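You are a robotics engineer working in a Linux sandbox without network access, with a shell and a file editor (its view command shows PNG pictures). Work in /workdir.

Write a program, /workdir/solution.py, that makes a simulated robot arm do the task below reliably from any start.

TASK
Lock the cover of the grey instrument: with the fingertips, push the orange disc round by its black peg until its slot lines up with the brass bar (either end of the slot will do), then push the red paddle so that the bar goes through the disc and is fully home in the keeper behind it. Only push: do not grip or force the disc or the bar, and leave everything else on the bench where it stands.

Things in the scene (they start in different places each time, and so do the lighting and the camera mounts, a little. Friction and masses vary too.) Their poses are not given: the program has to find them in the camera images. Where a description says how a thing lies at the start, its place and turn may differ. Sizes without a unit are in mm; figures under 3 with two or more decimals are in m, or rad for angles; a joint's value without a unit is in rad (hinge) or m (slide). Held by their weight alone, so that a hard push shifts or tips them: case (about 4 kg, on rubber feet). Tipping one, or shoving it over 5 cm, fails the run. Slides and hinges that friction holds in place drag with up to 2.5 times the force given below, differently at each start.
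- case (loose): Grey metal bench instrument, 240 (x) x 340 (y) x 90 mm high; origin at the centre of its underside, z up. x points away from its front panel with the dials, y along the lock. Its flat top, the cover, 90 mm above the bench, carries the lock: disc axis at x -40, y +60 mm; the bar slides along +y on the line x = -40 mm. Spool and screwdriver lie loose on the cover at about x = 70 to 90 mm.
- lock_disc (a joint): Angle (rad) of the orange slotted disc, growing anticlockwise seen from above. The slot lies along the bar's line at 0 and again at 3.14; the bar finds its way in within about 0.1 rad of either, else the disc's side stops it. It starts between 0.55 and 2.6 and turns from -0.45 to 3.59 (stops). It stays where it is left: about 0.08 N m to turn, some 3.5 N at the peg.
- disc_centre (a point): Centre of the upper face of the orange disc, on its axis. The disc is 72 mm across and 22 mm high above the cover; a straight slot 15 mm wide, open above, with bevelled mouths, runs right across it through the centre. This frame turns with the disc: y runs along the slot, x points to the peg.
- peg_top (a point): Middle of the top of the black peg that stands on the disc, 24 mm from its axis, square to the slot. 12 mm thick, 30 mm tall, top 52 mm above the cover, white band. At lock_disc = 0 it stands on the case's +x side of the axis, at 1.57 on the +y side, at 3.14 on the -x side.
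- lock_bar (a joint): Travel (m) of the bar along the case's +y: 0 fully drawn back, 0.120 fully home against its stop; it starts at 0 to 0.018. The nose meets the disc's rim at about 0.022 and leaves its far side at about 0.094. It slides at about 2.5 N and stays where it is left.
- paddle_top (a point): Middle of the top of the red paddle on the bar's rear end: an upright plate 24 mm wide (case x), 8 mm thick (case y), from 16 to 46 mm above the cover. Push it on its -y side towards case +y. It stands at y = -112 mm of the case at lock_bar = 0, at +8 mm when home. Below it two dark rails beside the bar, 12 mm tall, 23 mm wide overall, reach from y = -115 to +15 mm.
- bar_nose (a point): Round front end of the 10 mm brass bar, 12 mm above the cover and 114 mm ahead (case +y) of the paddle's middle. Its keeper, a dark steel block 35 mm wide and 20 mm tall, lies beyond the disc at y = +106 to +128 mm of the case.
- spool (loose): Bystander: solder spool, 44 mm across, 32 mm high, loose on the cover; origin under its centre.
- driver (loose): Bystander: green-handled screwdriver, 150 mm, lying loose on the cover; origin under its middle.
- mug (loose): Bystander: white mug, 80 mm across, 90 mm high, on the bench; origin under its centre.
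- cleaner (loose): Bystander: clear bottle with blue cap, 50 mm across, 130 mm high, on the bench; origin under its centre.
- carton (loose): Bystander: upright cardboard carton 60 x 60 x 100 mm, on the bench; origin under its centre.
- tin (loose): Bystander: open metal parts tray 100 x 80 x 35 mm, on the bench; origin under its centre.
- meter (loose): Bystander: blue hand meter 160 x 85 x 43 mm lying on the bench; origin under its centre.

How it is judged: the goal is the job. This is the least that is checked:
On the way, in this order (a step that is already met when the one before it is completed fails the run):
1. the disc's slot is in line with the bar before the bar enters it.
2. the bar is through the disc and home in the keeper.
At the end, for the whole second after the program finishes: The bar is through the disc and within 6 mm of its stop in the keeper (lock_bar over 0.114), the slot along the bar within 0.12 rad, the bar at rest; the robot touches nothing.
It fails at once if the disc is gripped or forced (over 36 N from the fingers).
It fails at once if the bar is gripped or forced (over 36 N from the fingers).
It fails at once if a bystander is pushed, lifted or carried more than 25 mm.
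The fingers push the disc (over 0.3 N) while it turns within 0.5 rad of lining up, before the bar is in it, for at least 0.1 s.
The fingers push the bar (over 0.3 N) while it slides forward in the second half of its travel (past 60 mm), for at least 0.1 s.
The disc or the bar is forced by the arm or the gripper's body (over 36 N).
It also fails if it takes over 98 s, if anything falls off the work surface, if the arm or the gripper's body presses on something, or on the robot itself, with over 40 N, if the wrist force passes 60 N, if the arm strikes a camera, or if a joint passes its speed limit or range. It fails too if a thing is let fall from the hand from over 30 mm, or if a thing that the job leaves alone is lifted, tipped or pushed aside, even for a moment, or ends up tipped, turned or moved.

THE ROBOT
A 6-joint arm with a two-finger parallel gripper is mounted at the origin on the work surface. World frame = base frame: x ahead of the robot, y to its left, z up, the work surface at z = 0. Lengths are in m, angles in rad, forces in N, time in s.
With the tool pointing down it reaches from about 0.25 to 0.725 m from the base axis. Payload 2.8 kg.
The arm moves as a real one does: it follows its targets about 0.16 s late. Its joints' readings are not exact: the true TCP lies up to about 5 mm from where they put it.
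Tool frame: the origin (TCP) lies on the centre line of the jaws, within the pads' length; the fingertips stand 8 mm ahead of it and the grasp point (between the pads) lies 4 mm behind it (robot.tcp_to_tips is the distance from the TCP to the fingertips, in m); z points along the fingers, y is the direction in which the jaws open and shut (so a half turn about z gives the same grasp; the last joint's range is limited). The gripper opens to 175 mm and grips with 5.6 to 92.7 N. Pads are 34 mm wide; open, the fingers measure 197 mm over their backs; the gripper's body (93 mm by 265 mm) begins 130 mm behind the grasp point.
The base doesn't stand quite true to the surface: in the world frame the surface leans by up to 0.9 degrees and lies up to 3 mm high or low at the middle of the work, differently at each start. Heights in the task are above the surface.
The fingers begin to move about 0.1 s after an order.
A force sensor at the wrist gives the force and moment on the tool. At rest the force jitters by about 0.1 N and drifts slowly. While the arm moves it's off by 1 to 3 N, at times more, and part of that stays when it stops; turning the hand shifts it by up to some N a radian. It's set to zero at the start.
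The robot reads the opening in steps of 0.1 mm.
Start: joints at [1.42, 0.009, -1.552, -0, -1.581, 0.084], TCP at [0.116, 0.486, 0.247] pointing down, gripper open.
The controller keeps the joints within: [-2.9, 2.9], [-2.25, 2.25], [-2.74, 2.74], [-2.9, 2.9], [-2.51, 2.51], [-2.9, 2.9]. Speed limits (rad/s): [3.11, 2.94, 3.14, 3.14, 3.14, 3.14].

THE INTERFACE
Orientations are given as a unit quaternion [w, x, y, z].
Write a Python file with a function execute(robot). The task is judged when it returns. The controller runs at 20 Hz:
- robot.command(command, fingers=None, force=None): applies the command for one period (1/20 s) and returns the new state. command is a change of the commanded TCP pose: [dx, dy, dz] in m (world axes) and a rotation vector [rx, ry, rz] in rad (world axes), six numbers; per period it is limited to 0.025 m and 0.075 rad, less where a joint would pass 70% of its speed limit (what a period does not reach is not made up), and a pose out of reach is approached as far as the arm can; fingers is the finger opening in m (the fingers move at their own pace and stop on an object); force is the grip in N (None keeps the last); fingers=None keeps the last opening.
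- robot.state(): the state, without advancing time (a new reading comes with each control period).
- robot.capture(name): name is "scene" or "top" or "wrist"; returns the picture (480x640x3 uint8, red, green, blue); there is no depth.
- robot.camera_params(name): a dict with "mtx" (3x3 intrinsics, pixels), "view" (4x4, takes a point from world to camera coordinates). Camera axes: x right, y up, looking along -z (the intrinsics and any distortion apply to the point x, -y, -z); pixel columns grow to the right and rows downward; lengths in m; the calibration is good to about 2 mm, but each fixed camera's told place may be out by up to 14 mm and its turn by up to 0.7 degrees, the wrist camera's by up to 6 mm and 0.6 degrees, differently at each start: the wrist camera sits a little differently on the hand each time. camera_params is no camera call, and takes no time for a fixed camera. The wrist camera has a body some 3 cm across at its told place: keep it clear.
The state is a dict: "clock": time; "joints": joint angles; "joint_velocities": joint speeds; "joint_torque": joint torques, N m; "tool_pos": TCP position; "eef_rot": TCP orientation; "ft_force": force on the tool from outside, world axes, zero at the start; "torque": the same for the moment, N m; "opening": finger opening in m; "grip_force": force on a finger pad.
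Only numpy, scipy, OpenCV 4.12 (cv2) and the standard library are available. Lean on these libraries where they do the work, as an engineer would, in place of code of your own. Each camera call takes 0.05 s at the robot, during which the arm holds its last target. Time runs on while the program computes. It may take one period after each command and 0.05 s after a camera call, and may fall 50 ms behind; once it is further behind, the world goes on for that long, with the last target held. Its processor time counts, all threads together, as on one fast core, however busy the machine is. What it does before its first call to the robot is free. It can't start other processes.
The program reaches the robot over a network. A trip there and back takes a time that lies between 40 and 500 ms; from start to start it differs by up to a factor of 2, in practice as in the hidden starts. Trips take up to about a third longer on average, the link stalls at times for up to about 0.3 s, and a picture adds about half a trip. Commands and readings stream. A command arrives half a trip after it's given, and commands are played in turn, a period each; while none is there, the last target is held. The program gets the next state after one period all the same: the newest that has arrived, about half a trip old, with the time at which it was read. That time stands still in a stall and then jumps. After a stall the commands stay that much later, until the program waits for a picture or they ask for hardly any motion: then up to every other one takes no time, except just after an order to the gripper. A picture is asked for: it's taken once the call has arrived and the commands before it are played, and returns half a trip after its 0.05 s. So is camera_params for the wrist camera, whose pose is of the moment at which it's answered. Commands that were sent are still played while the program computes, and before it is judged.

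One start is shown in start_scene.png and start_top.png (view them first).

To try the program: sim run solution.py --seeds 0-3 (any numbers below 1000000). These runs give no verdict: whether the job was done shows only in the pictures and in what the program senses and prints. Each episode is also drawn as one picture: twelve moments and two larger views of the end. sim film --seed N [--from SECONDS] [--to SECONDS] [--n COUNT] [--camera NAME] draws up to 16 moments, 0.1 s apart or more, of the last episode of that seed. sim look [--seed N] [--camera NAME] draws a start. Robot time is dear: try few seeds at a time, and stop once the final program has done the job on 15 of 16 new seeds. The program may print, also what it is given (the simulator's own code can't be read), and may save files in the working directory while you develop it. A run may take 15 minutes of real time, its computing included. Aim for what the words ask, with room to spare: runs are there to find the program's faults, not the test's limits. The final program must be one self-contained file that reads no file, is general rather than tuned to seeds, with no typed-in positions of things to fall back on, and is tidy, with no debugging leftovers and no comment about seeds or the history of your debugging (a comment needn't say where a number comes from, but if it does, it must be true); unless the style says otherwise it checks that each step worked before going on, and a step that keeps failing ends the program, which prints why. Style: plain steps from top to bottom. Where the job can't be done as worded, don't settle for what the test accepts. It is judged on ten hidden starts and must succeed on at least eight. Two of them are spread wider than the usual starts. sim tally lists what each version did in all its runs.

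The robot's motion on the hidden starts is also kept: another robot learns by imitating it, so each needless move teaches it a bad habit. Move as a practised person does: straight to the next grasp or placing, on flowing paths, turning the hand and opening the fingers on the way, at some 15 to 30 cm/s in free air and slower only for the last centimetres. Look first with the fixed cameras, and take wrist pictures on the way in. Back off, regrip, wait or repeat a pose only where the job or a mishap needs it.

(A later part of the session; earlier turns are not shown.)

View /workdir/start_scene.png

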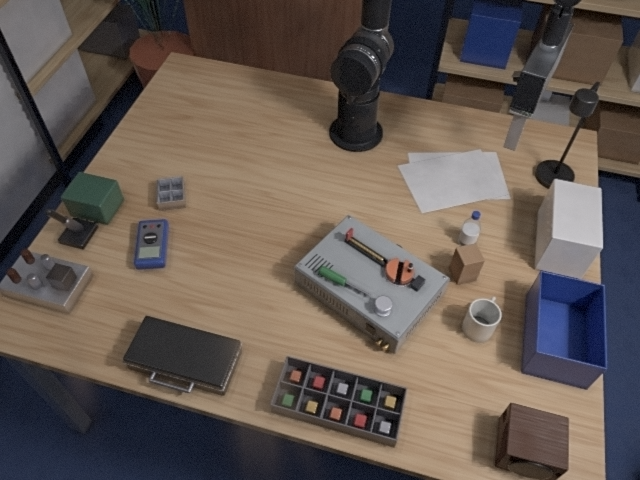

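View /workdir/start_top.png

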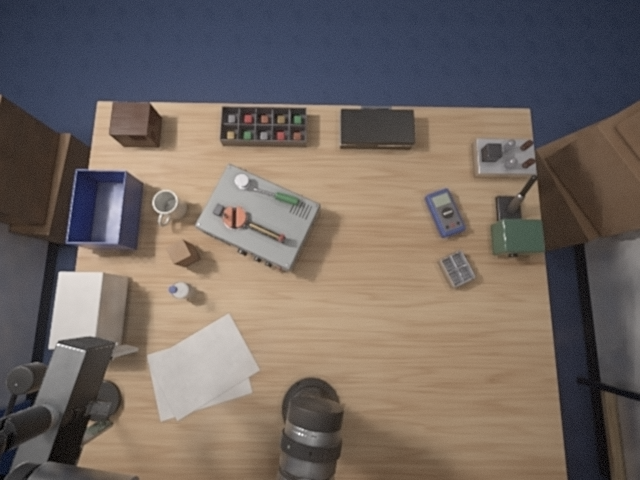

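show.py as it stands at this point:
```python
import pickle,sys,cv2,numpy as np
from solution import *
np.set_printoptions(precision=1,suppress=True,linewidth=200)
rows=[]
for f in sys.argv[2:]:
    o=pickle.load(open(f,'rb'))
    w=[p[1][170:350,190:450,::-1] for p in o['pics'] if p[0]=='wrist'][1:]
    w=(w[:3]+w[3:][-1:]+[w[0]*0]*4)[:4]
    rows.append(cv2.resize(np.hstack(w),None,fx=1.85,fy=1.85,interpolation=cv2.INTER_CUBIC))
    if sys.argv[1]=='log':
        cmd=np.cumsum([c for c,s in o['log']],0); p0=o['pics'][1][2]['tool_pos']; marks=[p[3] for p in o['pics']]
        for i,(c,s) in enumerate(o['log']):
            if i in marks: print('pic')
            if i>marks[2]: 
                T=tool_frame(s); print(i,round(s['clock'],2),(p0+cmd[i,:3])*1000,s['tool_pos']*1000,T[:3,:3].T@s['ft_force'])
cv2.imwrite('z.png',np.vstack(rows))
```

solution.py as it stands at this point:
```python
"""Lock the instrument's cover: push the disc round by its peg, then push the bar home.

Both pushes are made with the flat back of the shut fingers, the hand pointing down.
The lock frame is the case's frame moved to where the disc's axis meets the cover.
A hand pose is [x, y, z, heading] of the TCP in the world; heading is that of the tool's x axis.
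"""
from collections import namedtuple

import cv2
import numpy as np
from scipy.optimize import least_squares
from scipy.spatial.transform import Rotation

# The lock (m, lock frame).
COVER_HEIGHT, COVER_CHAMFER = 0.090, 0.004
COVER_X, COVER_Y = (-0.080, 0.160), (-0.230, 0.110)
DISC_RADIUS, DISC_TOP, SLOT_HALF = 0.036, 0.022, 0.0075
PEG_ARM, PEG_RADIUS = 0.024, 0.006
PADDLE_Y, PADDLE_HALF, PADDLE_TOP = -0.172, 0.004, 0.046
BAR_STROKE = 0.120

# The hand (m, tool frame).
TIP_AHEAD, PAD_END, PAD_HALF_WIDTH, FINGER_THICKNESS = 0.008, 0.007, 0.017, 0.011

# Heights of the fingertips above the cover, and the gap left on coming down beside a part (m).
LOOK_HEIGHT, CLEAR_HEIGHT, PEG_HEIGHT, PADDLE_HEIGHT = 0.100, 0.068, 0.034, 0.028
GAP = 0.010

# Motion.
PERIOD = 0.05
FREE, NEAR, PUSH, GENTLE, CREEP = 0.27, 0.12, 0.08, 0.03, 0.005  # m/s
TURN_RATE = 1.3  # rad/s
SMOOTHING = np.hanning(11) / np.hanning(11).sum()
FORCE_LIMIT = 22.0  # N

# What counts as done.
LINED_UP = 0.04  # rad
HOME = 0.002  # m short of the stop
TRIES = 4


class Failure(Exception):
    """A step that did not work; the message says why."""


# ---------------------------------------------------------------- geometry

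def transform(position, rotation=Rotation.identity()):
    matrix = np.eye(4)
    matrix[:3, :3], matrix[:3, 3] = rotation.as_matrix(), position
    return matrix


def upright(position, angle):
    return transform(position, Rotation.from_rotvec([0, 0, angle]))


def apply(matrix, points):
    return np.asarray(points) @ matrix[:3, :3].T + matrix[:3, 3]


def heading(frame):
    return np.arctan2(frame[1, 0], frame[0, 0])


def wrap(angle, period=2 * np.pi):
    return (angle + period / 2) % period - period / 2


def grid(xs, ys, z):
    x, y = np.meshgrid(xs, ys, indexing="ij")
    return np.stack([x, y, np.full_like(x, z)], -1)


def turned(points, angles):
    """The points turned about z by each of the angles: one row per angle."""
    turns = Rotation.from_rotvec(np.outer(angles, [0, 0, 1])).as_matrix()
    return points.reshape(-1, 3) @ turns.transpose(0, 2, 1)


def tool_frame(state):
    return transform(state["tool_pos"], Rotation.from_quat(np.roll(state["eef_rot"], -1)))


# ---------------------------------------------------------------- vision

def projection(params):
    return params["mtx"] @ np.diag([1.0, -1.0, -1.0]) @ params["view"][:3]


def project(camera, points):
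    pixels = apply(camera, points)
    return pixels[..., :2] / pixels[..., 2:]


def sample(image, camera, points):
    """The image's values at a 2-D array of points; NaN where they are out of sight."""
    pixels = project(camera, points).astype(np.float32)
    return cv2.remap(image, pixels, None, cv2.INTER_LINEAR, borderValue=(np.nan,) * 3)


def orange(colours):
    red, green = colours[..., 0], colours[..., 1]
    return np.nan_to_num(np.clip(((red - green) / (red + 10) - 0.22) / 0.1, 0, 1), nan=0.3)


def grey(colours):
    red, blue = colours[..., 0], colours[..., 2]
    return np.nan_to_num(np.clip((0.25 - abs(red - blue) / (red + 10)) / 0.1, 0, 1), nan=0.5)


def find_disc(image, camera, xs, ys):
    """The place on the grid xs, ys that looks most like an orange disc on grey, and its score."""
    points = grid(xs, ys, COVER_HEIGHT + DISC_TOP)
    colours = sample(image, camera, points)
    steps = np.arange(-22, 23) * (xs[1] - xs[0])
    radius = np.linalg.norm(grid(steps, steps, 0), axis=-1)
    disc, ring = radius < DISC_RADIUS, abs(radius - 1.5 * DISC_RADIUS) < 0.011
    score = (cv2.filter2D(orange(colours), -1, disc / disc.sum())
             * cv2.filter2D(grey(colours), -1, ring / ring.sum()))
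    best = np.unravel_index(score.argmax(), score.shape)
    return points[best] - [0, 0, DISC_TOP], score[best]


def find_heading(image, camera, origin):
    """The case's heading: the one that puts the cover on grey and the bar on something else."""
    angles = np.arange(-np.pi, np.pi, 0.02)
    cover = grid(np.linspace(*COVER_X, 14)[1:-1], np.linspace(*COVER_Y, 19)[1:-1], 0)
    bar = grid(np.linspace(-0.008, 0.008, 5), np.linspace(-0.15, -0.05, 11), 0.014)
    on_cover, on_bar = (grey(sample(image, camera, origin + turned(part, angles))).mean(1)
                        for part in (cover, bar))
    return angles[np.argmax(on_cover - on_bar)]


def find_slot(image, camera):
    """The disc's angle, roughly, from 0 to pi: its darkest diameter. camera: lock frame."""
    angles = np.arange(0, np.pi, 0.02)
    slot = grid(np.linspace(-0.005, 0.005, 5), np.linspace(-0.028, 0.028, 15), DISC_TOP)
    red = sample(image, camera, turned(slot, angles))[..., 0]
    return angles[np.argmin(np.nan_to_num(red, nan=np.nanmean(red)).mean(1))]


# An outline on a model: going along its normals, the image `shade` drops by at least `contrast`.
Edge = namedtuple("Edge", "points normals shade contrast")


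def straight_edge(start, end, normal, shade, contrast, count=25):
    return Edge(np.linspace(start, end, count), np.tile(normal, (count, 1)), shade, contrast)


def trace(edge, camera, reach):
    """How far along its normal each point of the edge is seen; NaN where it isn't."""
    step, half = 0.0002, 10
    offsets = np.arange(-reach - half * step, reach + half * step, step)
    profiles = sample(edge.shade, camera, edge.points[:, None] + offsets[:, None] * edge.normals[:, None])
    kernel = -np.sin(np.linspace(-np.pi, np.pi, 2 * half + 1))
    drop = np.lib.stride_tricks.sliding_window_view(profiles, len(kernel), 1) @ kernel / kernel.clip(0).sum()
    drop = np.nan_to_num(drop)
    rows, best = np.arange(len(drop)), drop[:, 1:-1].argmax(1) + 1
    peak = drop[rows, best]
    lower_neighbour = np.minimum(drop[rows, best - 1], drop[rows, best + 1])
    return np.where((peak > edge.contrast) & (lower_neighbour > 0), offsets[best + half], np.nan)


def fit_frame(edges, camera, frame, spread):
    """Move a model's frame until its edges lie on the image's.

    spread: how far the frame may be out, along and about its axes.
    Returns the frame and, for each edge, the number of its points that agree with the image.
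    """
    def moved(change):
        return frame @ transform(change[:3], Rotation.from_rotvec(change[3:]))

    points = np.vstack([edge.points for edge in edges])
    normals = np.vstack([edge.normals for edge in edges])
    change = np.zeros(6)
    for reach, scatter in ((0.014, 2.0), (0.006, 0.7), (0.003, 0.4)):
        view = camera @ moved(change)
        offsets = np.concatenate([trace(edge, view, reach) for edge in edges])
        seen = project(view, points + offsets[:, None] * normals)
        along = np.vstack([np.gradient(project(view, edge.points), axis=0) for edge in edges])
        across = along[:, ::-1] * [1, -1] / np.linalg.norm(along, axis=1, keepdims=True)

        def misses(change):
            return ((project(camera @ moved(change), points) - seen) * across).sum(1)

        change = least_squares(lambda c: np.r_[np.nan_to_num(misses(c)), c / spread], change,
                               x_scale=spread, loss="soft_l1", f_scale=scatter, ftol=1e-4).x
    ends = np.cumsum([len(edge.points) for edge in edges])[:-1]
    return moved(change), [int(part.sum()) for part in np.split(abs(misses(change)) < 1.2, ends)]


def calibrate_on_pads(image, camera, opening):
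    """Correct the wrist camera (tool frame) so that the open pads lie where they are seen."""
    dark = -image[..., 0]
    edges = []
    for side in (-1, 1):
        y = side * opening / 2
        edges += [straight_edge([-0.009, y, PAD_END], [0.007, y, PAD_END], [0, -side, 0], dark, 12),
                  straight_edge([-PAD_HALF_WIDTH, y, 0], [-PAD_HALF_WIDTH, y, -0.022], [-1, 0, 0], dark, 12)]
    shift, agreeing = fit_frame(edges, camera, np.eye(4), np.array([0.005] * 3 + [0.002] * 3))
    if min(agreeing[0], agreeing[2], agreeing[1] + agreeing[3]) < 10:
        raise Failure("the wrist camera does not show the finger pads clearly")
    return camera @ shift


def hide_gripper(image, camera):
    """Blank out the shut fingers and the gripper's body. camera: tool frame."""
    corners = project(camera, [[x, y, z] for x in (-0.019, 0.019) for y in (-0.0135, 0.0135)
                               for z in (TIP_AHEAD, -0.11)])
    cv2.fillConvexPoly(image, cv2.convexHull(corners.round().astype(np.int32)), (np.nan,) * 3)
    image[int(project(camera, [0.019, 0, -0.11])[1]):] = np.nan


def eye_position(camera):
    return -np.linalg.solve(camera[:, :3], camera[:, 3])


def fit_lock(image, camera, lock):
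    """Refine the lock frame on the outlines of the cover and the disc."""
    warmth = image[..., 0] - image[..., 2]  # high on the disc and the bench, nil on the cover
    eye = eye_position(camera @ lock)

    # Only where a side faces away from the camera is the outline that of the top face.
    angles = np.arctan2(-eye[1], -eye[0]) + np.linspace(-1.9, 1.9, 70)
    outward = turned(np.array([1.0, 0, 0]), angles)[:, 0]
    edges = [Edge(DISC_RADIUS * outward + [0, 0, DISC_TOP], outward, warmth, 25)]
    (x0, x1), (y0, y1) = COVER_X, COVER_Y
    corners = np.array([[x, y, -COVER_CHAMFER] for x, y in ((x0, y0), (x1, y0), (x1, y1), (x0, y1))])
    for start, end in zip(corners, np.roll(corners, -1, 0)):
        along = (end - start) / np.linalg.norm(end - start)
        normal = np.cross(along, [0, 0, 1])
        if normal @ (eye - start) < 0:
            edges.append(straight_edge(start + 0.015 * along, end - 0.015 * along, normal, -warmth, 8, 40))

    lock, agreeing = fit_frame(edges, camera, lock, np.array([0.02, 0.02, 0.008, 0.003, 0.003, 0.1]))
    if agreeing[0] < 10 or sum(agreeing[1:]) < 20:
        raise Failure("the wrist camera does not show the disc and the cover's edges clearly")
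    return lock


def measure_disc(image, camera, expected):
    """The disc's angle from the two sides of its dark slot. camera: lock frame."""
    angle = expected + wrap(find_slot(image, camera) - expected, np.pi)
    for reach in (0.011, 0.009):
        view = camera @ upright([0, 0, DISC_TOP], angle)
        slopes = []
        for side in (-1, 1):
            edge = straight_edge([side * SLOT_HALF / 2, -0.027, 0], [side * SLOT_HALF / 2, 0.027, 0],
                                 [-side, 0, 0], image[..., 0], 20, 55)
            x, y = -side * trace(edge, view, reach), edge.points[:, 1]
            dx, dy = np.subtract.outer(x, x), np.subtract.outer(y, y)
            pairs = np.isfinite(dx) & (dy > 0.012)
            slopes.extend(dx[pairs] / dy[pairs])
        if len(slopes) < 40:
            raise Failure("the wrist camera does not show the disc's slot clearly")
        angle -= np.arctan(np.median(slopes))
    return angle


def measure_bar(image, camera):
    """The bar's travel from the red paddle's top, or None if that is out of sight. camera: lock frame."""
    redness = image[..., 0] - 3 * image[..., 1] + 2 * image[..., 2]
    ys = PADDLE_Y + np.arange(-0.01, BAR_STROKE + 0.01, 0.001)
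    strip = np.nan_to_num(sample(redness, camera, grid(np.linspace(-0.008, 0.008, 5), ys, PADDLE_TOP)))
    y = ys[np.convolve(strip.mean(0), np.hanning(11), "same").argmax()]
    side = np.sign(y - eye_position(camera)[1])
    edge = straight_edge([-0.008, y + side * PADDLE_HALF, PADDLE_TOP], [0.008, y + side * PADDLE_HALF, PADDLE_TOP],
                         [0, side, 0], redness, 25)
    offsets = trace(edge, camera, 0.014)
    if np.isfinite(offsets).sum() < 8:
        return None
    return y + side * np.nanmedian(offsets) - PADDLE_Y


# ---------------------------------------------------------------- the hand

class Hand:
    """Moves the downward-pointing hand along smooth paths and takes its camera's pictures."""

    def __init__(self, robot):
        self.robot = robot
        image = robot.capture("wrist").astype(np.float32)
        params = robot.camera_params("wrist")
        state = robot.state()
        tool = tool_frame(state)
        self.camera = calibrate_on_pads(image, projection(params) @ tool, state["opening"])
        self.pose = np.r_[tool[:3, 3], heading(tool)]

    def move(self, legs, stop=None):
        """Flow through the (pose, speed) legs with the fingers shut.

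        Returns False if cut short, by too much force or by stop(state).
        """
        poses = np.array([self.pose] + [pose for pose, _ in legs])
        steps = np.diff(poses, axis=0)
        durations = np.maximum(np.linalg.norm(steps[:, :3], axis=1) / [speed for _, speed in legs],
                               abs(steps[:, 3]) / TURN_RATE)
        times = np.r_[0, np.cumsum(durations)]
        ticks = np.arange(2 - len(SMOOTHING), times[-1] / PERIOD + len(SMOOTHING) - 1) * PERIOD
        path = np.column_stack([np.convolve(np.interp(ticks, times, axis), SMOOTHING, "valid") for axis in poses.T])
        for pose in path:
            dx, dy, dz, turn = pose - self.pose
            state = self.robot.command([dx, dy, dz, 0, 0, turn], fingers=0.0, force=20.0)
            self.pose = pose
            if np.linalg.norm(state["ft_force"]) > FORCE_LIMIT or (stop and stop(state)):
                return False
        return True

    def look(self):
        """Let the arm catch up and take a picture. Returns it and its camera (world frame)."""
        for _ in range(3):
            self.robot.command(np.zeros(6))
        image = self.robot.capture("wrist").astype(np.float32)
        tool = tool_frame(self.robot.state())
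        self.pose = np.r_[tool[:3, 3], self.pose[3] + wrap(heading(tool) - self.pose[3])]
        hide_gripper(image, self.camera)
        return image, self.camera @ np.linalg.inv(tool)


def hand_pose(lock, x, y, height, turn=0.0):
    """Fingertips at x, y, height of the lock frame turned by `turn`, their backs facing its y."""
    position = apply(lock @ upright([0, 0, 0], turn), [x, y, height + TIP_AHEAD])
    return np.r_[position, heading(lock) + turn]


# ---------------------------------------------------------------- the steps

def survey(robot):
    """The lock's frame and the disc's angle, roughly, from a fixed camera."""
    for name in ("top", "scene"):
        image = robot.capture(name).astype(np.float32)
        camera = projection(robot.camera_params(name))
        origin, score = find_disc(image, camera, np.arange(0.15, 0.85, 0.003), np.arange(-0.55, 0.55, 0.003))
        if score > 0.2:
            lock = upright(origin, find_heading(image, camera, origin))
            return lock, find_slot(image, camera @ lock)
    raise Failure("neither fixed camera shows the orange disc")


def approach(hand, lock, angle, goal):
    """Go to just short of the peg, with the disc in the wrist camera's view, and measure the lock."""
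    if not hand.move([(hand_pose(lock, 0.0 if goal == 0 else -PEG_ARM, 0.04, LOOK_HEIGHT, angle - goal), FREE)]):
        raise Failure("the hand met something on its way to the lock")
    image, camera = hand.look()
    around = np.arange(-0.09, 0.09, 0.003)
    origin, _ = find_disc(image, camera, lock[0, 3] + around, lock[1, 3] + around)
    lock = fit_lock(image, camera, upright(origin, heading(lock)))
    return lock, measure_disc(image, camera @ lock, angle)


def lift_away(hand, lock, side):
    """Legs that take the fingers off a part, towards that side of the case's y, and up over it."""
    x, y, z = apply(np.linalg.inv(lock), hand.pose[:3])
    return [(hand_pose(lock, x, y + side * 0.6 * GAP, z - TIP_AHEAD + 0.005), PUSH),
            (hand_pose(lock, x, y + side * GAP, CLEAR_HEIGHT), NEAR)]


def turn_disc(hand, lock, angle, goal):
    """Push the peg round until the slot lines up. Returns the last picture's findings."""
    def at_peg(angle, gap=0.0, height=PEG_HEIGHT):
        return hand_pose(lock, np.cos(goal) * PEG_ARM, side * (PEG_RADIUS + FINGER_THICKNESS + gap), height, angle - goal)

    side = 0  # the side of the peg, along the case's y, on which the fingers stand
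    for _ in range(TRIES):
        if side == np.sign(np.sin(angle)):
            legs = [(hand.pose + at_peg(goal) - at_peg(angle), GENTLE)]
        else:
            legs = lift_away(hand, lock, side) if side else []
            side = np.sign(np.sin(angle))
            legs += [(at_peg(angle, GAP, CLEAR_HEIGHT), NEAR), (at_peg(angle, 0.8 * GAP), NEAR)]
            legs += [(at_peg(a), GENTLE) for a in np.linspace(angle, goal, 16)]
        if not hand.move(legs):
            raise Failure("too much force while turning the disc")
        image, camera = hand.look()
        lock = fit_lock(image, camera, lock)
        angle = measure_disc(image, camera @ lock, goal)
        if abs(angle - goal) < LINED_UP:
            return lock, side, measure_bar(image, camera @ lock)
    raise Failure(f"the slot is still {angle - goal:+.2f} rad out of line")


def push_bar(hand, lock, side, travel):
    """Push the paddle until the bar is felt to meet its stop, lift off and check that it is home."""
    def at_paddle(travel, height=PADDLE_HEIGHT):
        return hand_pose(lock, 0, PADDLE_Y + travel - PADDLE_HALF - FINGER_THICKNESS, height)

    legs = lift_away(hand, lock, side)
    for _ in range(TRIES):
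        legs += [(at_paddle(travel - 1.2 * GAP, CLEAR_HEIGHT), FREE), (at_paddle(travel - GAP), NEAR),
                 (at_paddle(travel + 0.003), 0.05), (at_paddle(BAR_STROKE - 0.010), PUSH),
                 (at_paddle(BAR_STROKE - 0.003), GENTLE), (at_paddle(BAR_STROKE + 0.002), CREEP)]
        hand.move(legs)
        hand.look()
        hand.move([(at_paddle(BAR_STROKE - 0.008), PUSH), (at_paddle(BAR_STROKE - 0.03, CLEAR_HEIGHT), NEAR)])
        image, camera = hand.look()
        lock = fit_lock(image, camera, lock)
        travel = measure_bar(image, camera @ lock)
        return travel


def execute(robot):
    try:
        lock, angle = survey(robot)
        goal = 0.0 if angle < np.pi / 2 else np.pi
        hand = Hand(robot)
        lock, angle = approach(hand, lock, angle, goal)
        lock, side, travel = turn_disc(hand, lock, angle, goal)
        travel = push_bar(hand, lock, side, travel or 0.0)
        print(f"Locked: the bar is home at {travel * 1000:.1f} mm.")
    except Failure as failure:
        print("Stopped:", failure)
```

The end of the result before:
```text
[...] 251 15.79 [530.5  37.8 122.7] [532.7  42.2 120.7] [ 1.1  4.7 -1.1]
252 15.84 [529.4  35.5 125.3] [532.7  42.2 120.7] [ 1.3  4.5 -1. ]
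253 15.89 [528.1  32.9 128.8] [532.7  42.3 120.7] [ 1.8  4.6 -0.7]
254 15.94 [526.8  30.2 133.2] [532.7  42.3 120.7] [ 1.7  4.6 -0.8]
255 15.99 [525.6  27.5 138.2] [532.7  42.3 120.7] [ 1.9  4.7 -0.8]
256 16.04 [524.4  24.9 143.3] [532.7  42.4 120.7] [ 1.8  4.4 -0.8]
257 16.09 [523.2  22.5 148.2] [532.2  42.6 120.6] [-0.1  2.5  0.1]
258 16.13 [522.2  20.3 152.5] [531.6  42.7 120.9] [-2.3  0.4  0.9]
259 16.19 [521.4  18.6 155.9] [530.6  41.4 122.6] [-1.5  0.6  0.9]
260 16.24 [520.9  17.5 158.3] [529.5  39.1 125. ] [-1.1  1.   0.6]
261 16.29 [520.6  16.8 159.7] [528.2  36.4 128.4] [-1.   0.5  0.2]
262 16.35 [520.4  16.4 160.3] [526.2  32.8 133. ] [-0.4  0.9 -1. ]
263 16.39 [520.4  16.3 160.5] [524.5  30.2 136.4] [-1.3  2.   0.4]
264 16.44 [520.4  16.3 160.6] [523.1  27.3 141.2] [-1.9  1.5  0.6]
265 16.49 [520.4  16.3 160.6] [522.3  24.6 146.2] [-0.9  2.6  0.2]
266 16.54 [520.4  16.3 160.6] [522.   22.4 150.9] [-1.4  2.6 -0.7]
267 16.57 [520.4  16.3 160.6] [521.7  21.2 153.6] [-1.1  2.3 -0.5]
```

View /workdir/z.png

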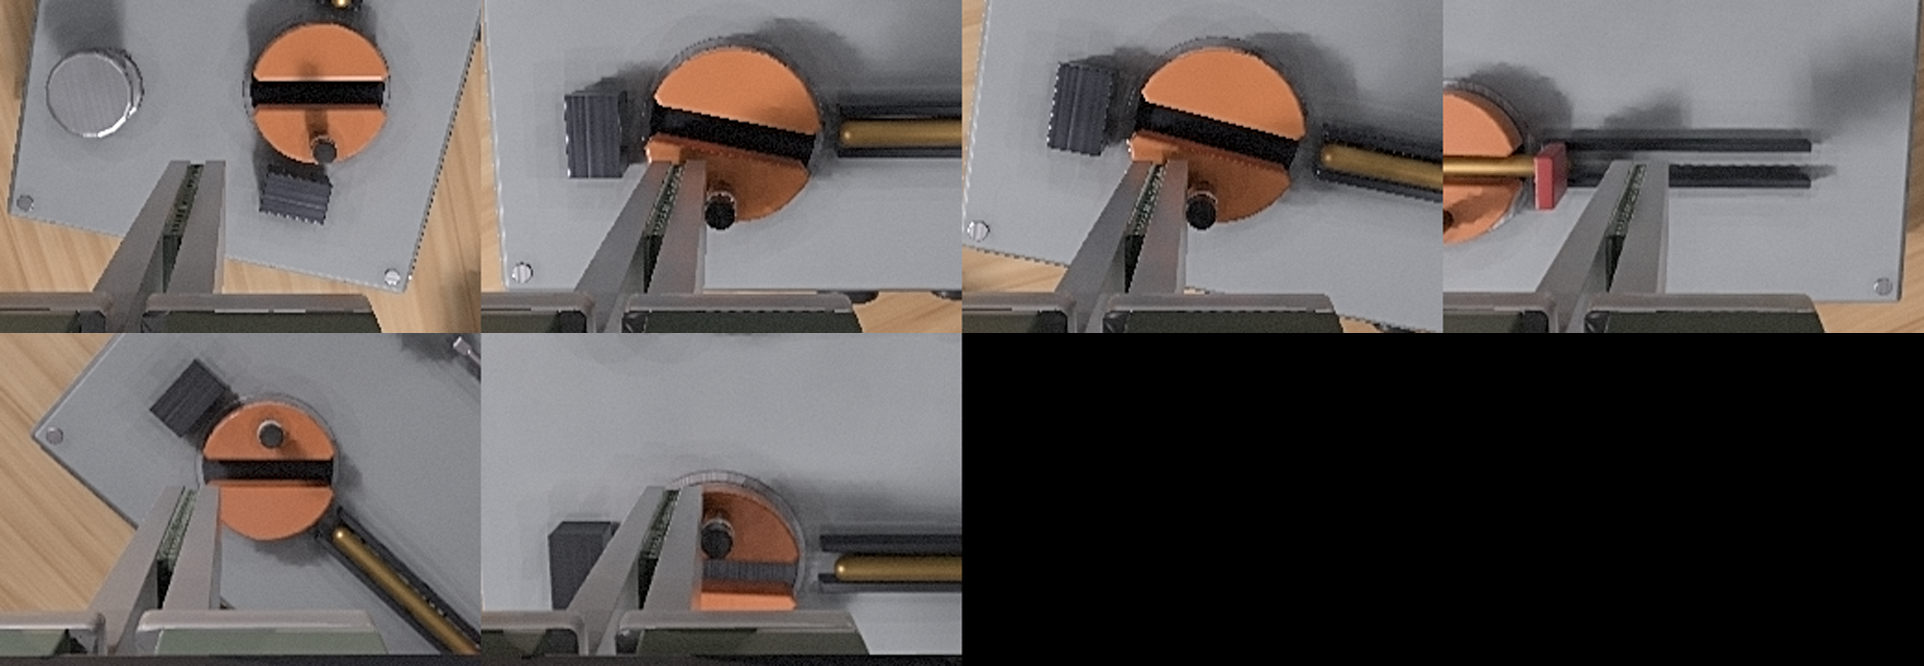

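```bash
cd /workdir; python - <<'E'
s=open('solution.py').read()
def rep(a,b):
    global s
    assert a in s,a
    s=s.replace(a,b)
rep('''    warmth = image[..., 0] - image[..., 2]  # high on the disc and the bench, nil on the cover
''','''    warm = warmth(image)
''')
rep("outward, warmth, 25)","outward, warm, 25)"); rep("normal, -warmth, 8, 40)","normal, -warm, 8, 40)")
rep('''def find_disc(''','''def warmth(colours):
    """High on the disc and the bench, nil on the cover and in the slot."""
    return colours[..., 0] - colours[..., 2]


def find_disc(''')
rep("[-side, 0, 0], image[..., 0], 20, 55)","[-side, 0, 0], warm, 15, 55)")
rep('''    angle = expected + wrap(find''','''    warm = warmth(image)
    angle = expected + wrap(find''')
rep("if agreeing[0] < 10 or sum(agreeing[1:]) < 20:","if sum(count >= 10 for count in agreeing) < 3:")
rep('''        tool = tool_frame(self.robot.state())
        self.pose = np.r_[tool[:3, 3], self.pose[3] + wrap(heading(tool) - self.pose[3])]
        hide_gripper(image, self.camera)
        return image, self.camera @ np.linalg.inv(tool)
''','''        hide_gripper(image, self.camera)
        return image, self.camera @ np.linalg.inv(tool_frame(self.robot.state()))
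''')
s=s[:s.index('def turn_disc')]+'''def turn_disc(hand, lock, angle, goal):
    """Push the peg round until the slot lines up.

    The hand turns with the disc, so that the fingers' back stays square to the peg's path. The arm
    gives a little under load and leaves the disc short; a picture shows how much is left to push.
    Returns the side of the peg (along the case's y) on which the fingers stand, and the bar's travel.
    """
    def at_peg(angle, gap=0.0, height=PEG_HEIGHT):
        return hand_pose(lock, np.cos(goal) * PEG_ARM - SLOT_PEEK, side * (PEG_RADIUS + FINGER_THICKNESS + gap),
                         height, angle - goal)

    side = 0
    for _ in range(TRIES):
        if side == np.sign(np.sin(angle)):
            legs = [(hand.pose - np.r_[PEG_ARM * np.sin(angle) * lock[:3, 1], 0], GENTLE)]
        else:
            legs = lift_away(hand, lock, side) if side else []
            side = np.sign(np.sin(angle))
            legs += [(at_peg(angle, GAP, CLEAR_HEIGHT), NEAR), (at_peg(angle, 0.8 * GAP), NEAR)]
            legs += [(at_peg(a), GENTLE) for a in np.linspace(angle, goal, 16)]
        if not hand.move(legs):
            raise Failure("too much force while turning the disc")
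        image, camera = hand.look()
        camera = camera @ fit_lock(image, camera, lock)
        angle = measure_disc(image, camera, goal)
        if abs(angle - goal) < LINED_UP:
            return side, measure_bar(image, camera)
    raise Failure(f"the slot is still {angle - goal:+.2f} rad out of line")


def push_bar(hand, lock, side, travel):
    """Push the paddle until the bar is felt to meet its stop, lift off and check that it is home."""
    def at_paddle(travel, height=PADDLE_HEIGHT):
        return hand_pose(lock, 0, PADDLE_Y + travel - PADDLE_HALF - FINGER_THICKNESS, height)

    def meets_stop(state):
        force = -state["ft_force"] @ lock[:3, 1]
        to_go = (at_paddle(BAR_STROKE)[:3] - state["tool_pos"]) @ lock[:3, 1]
        if 0.005 < to_go < 0.03:
            sliding.append(force)
        return to_go < 0.005 and len(sliding) > 0 and force > np.median(sliding) + STOP_FORCE

    sliding = []
    legs = lift_away(hand, lock, side)
    legs += [(at_paddle(travel - 1.2 * GAP, CLEAR_HEIGHT), FREE), (at_paddle(travel - GAP), NEAR),
             (at_paddle(travel + 0.003), 0.05), (at_paddle(BAR_STROKE - 0.008), PUSH),
             (at_paddle(BAR_STROKE + 0.001), GENTLE), (at_paddle(BAR_STROKE + 0.008), CREEP)]
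    hand.move(legs, meets_stop)
    hand.move([(at_paddle(BAR_STROKE - 0.008), PUSH), (at_paddle(BAR_STROKE - 0.03, CLEAR_HEIGHT), NEAR)])
    image, camera = hand.look()
    return measure_bar(image, camera @ fit_lock(image, camera, lock))


def execute(robot):
    try:
        lock, angle = survey(robot)
        goal = 0.0 if angle < np.pi / 2 else np.pi
        hand = Hand(robot)
        lock, angle = approach(hand, lock, angle, goal)
        side, travel = turn_disc(hand, lock, angle, goal)
        travel = push_bar(hand, lock, side, travel or 0.0)
        print(f"Locked: the bar is home at {travel * 1000:.1f} mm.")
    except Failure as failure:
        print("Stopped:", failure)
'''
rep("GAP = 0.010\n","GAP = 0.010\nSLOT_PEEK = 0.004  # the fingers stand this far off the peg's middle, so that the camera sees the slot\n")
rep("FORCE_LIMIT = 22.0  # N\n","FORCE_LIMIT, STOP_FORCE = 22.0, 2.5  # N: the most allowed; the rise that marks the bar's stop\n")
open('solution.py','w').write(s)
E
cat > replay.py <<'E'
import pickle,sys,glob
import solution as S
from solution import *
for f in sys.argv[1:]:
    o=pickle.load(open(f,'rb')); P=o['pics']
    class R:
        i=-1
        def capture(s,n): s.i+=1; return P[s.i][1]
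        def camera_params(s,n): return o['par'][n]
        def state(s): return P[s.i][2]
        def command(s,*a,**k): return P[s.i][2]
    r=R(); lock,a=survey(r); goal=0. if a<np.pi/2 else np.pi; h=Hand(r); lock,a=approach(h,lock,a,goal); out=[f,round(a,3)]
    while r.i<len(P)-1:
        im,c=h.look(); c=c@fit_lock(im,c,lock); b=measure_bar(im,c)
        out.append((round(float(measure_disc(im,c,goal)-goal),3) if not(b and b>.05) else '-', b and round(float(b),4)))
    print(*out)
E
python replay.py d/r*; cat solution.py tail.py > dev.py; sim run dev.py --seeds 3-6
```

```text
d/r17834_4988.pkl 0.74 (-0.028, 0.0064)
d/r17851_4989.pkl 1.779 (-0.199, 0.0122) (-0.058, 0.012) (-0.023, 0.0122) (-0.011, None) ('-', 0.1164)
seed 3: ran (13.95 s, 0.07 s of it while the program computed)
  peaks (forces smoothed over 0.04 s; joint_speed as a share of its limit): {'wrist_N': 15.74, 'joint_speed': 0.35}
  printed:
       survey ([0.528, 0.032], 0.1, 0.74)
       fit_frame ([0.8, -1.1, -4.1], [0.001, -0.0, -0.004], [25, 25, 25, 25])
       fit_frame ([522.7, 39.4, 82.1], [0.003, 0.0, 0.089], [38, 8, 40, 40, 8])
       measure_disc 0.74
       fit_frame ([522.2, 40.3, 82.1], [0.002, -0.002, 0.084], [3, 32, 40, 32, 0])
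       measure_disc 0.003
       measure_bar 0.0066
       fit_frame ([521.1, 43.0, 82.5], [-0.001, -0.004, 0.088], [58, 39, 40, 39, 0])
       measure_bar 0.1188
    Locked: the bar is home at 118.8 mm.
    d/r17958_6814.pkl
seed 4: ran (16.48 s)
  peaks (forces smoothed over 0.04 s; joint_speed as a share of its limit): {'wrist_N': 19.75, 'joint_speed': 0.31}
  printed:
       survey ([0.633, 0.137], -0.46, 1.78)
       fit_frame ([1.9, -0.8, 3.1], [0.0, 0.0, -0.008], [25, 25, 25, 25])
       fit_frame ([639.8, 139.4, 84.4], [-0.009, 0.017, -0.466], [38, 0, 32, 11, 30])
       measure_disc 1.801
       fit_frame ([637.5, 138.4, 85.2], [-0.009, 0.018, -0.457], [24, 40, 36, 40, 0])
       measure_disc 2.969
       fit_frame ([637.5, 138.4, 85.0], [-0.01, 0.019, -0.462], [27, 40, 36, 40, 0])
       measure_disc 3.154
       measure_bar 0.0056
       fit_frame ([637.4, 140.4, 84.9], [-0.015, 0.019, -0.463], [47, 37, 40, 37, 0])
       measure_bar 0.119
    Locked: the bar is home at 119.0 mm.
    d/r17961_6813.pkl
seed 5: ran (14.32 s)
  peaks (forces smoothed over 0.04 s; joint_speed as a share of its limit): {'wrist_N': 14.55, 'joint_speed': 0.34}
  printed:
       survey ([0.612, 0.119], -0.22, 0.64)
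       fit_frame ([5.2, 0.8, 1.0], [-0.0, -0.0, 0.002], [25, 25, 25, 25])
       fit_frame ([611.5, 119.6, 84.8], [0.009, 0.007, -0.237], [47, 10, 40, 40, 6])
       measure_disc 0.658
       fit_frame ([611.3, 120.8, 84.8], [0.008, 0.009, -0.241], [2, 30, 40, 31, 0])
       measure_disc 0.02
       measure_bar 0.0058
       fit_frame ([611.1, 123.2, 84.3], [-0.001, 0.009, -0.238], [61, 37, 40, 37, 0])
       measure_bar 0.1184
    Locked: the bar is home at 118.4 mm.
    d/r17958_6817.pkl
seed 6: ran (16.28 s)
  peaks (forces smoothed over 0.04 s; joint_speed as a share of its limit): {'wrist_N': 17.98, 'joint_speed': 0.3}
  printed:
       survey ([0.654, -0.046], -0.14, 2.58)
       fit_frame ([-0.1, 0.8, -5.6], [0.001, -0.0, -0.004], [25, 25, 25, 25])
       fit_frame ([649.4, -43.3, 84.7], [0.001, 0.013, -0.139], [45, 31, 29, 27, 27])
       measure_disc 2.577
       fit_frame ([649.1, -44.7, 84.7], [0.003, 0.022, -0.135], [25, 40, 38, 40, 0])
       measure_disc 3.073
       fit_frame ([649.2, -44.5, 84.7], [0.003, 0.022, -0.138], [26, 40, 38, 40, 0])
       measure_disc 3.155
       measure_bar 0.0104
       fit_frame ([648.7, -42.3, 85.2], [-0.007, 0.021, -0.139], [53, 39, 40, 39, 0])
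       measure_bar 0.1186
    Locked: the bar is home at 118.6 mm.
    d/r17958_6815.pkl
seed 3 drawn, picture: /workdir/pics/film_10_3.png
seed 4 drawn, picture: /workdir/pics/film_10_4.png
seed 5 drawn, picture: /workdir/pics/film_10_5.png
seed 6 drawn, picture: /workdir/pics/film_10_6.png
4 run
```

```bash
cd /workdir; cat > plot.py <<'E'
import pickle,sys,cv2,numpy as np
from solution import *
T=[]
for f in sys.argv[1:]:
    o=pickle.load(open(f,'rb')); L=o['log']; im=np.full((300,1800,3),255,np.uint8)
    t=np.array([s['clock'] for c,s in L]); F=np.array([tool_frame(s)[:3,:3].T@s['ft_force'] for c,s in L]); p=np.array([s['tool_pos'] for c,s in L])
    v=np.linalg.norm(np.array([c[:3] for c,s in L]),axis=1)*20
    for k in range(-20,21,5): cv2.line(im,(0,150-7*k),(1800,150-7*k),(220,220,220),1)
    for k in range(20): cv2.line(im,(k*100,0),(k*100,300),(220,220,220),1)
    for y,c in ((F[:,0],(0,0,255)),(F[:,1],(0,150,0)),(F[:,2],(255,0,0)),(v*100-20,(0,0,0)),((p[:,2]-.09)*200-20,(200,0,200))): cv2.polylines(im,[np.c_[t*100,150-7*y].astype(np.int32)],False,c,1)
    T.append(im)
cv2.imwrite('z2.png',np.vstack(T))
E
F="d/r17958_6814.pkl d/r17961_6813.pkl d/r17958_6817.pkl d/r17958_6815.pkl"; python plot.py $F; python show.py no $F
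```

View /workdir/z2.png

View /workdir/pics/film_10_4.png

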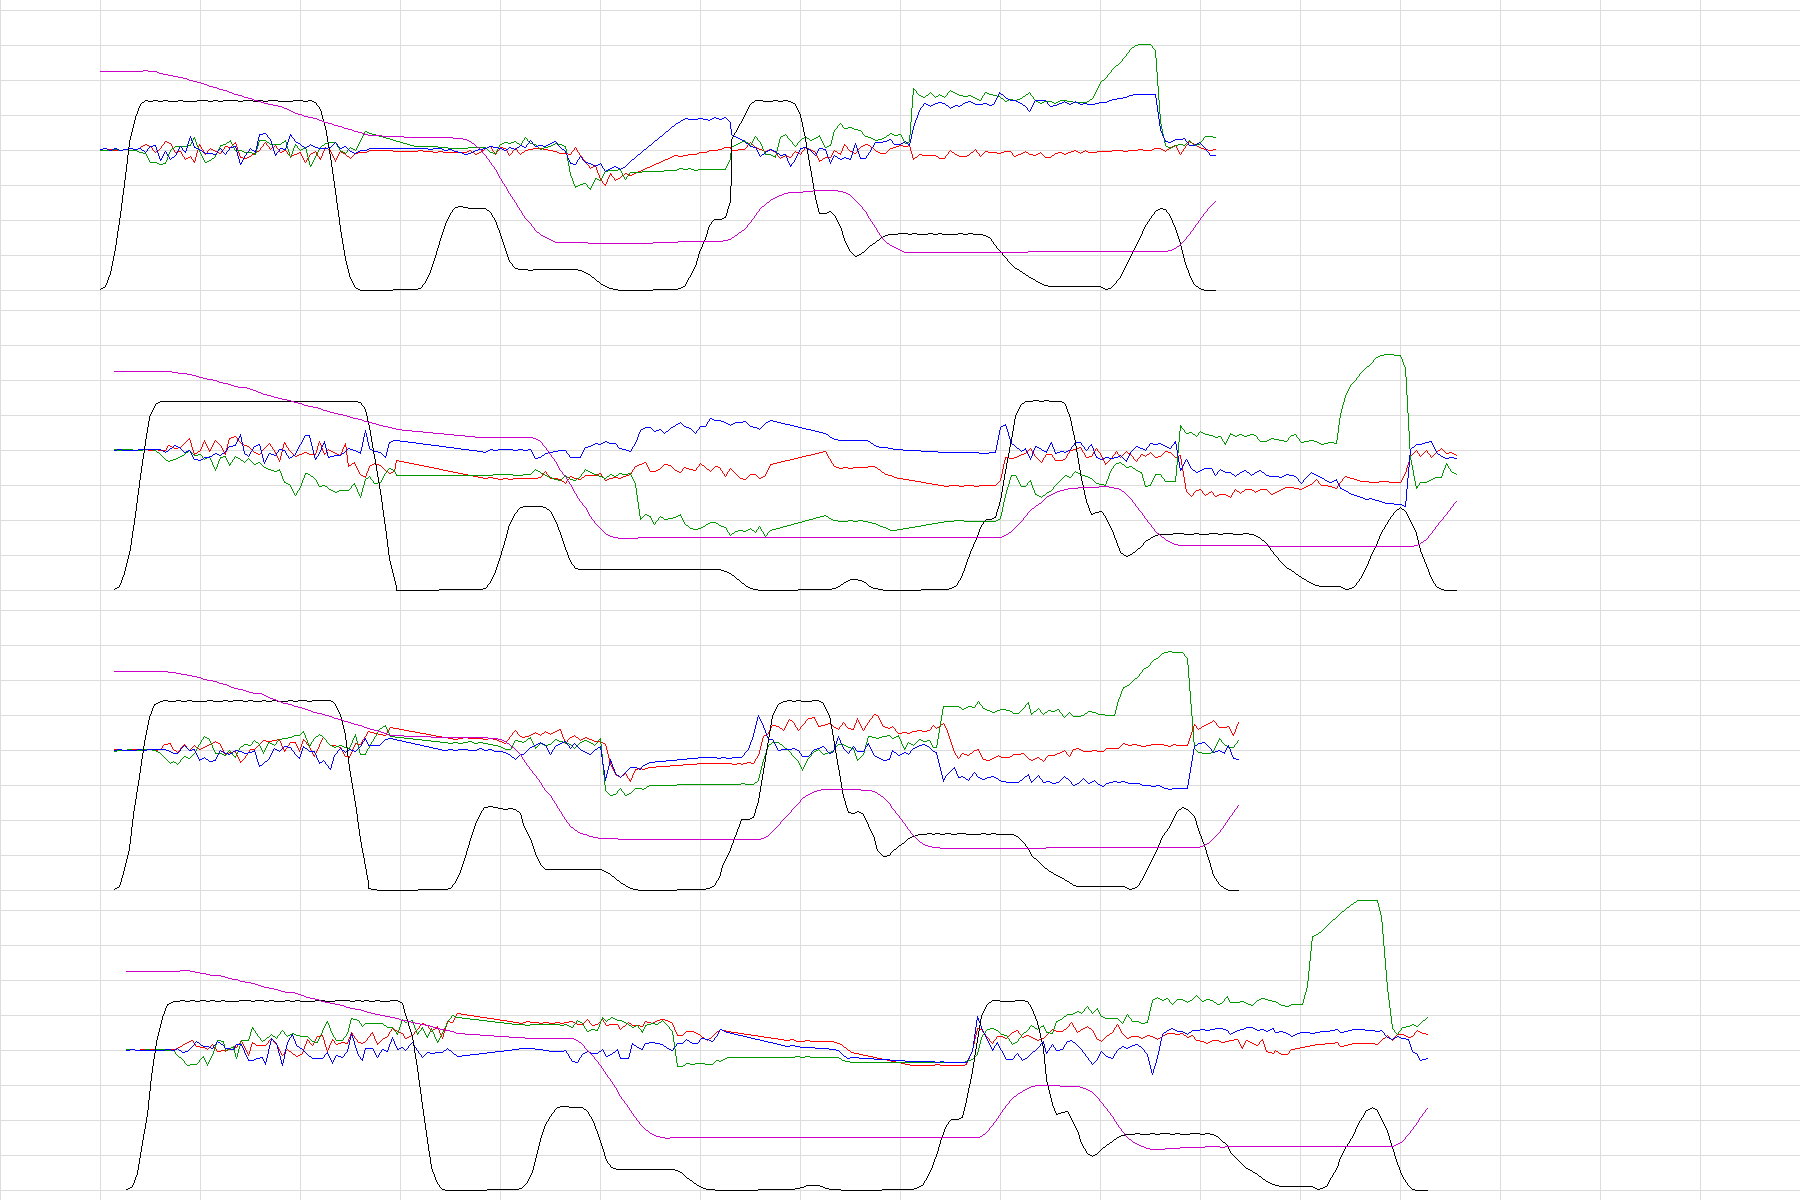

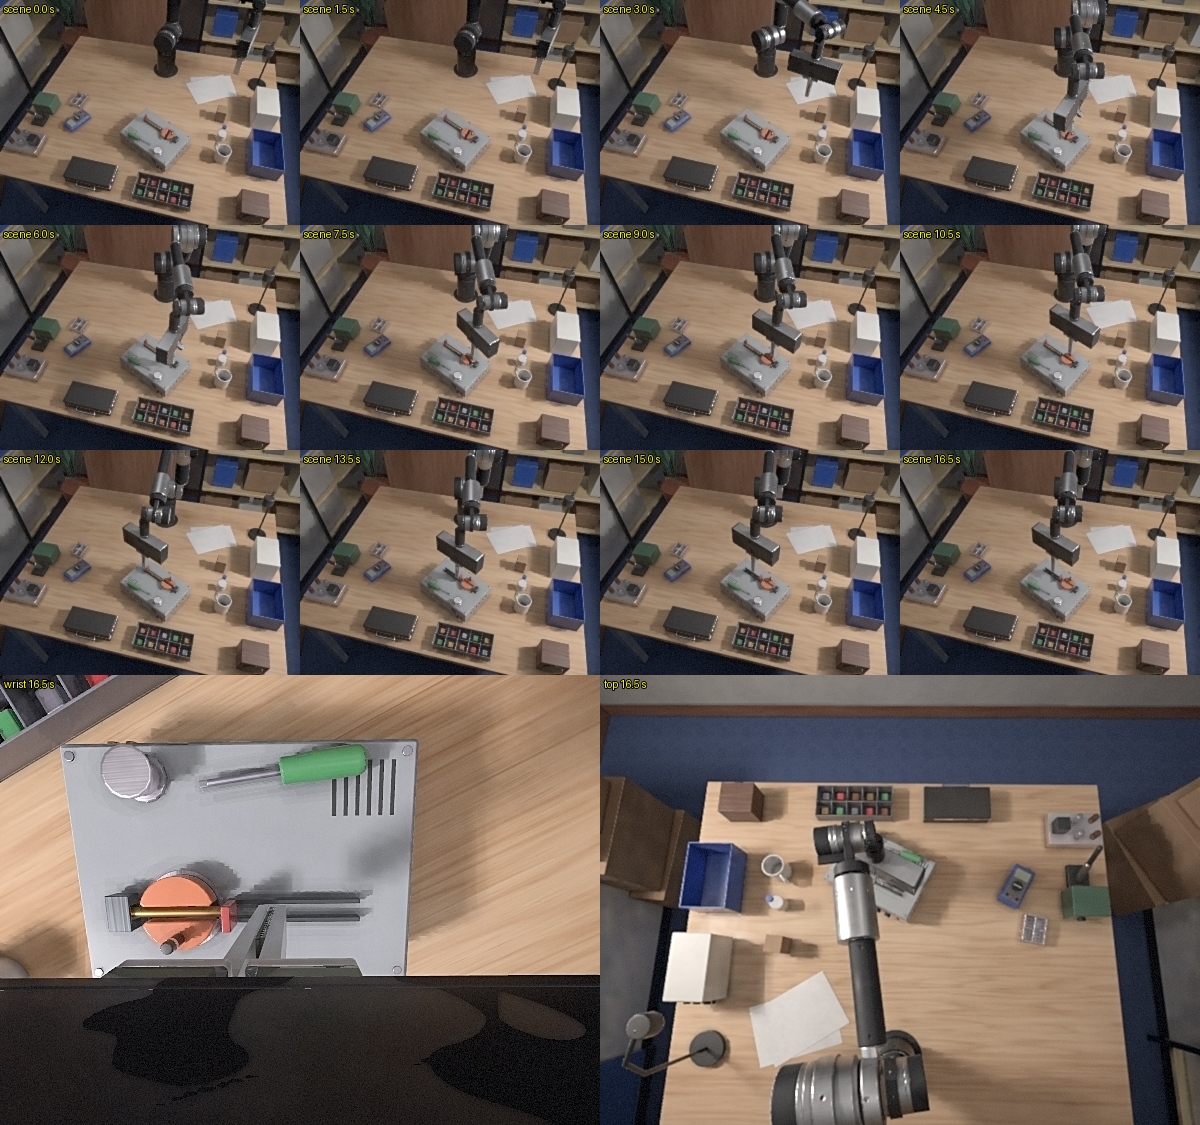

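```bash
cd /workdir; cat solution.py > touch.py; cat >> touch.py <<'E'

def execute(robot):
    lock, angle = survey(robot); goal = 0.0 if angle < np.pi / 2 else np.pi
    hand = Hand(robot); lock, angle = approach(hand, lock, angle, goal)
    print(lock[:3,3])
    for x,y in ((0.045,-0.07),):
        hand.move([(hand_pose(lock,x,y,0.07),FREE),(hand_pose(lock,x,y,0.015),NEAR)]); hand.look()
        f0=robot.state()['ft_force'][2]; L=[]
        def stop(s):
            L.append((round(float(apply(np.linalg.inv(lock),s['tool_pos'])[2]-TIP_AHEAD)*1000,1),round(float(s['ft_force'][2]-f0),1))); return L[-1][1]>4
        hand.move([(hand_pose(lock,x,y,-0.004),0.004)],stop); print(L[-10:])
        hand.move([(hand_pose(lock,x,y,0.03),NEAR)])
E
sim run touch.py --seeds 3-5
```

```text
seed 3: ran (12.02 s, 0.11 s of it while the program computed)
  peaks (forces smoothed over 0.04 s; joint_speed as a share of its limit): {'wrist_N': 18.78, 'joint_speed': 0.31}
  printed:
    [0.5227283  0.03937347 0.08220168]
    [(5.9, 0.2), (5.6, 0.1), (5.4, 0.0), (5.2, 0.2), (5.0, 0.1), (4.8, 0.4), (4.6, 0.1), (4.5, 2.9), (4.4, 3.9), (4.4, 5.1)]
seed 4: ran (13.07 s)
  peaks (forces smoothed over 0.04 s; joint_speed as a share of its limit): {'wrist_N': 18.59, 'joint_speed': 0.45}
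  printed:
    [0.63979379 0.13943741 0.08440254]
    [(6.6, -0.2), (6.4, -0.1), (6.2, 0.1), (6.0, 0.0), (5.8, -0.0), (5.6, 0.0), (5.4, 0.2), (5.3, 3.1), (5.3, 3.9), (5.2, 5.9)]
seed 5: ran (12.48 s)
  peaks (forces smoothed over 0.04 s; joint_speed as a share of its limit): {'wrist_N': 18.41, 'joint_speed': 0.27}
  printed:
    [0.61147488 0.11963903 0.08482542]
    [(5.3, 0.2), (5.2, 0.2), (4.9, 0.4), (4.8, 0.3), (4.6, 0.1), (4.4, 0.2), (4.2, 0.2), (4.1, 3.3), (4.0, 3.9), (4.0, 6.0)]
seed 3 drawn, picture: /workdir/pics/film_13_3.png
seed 4 drawn, picture: /workdir/pics/film_13_4.png
seed 5 drawn, picture: /workdir/pics/film_13_5.png
3 run
```

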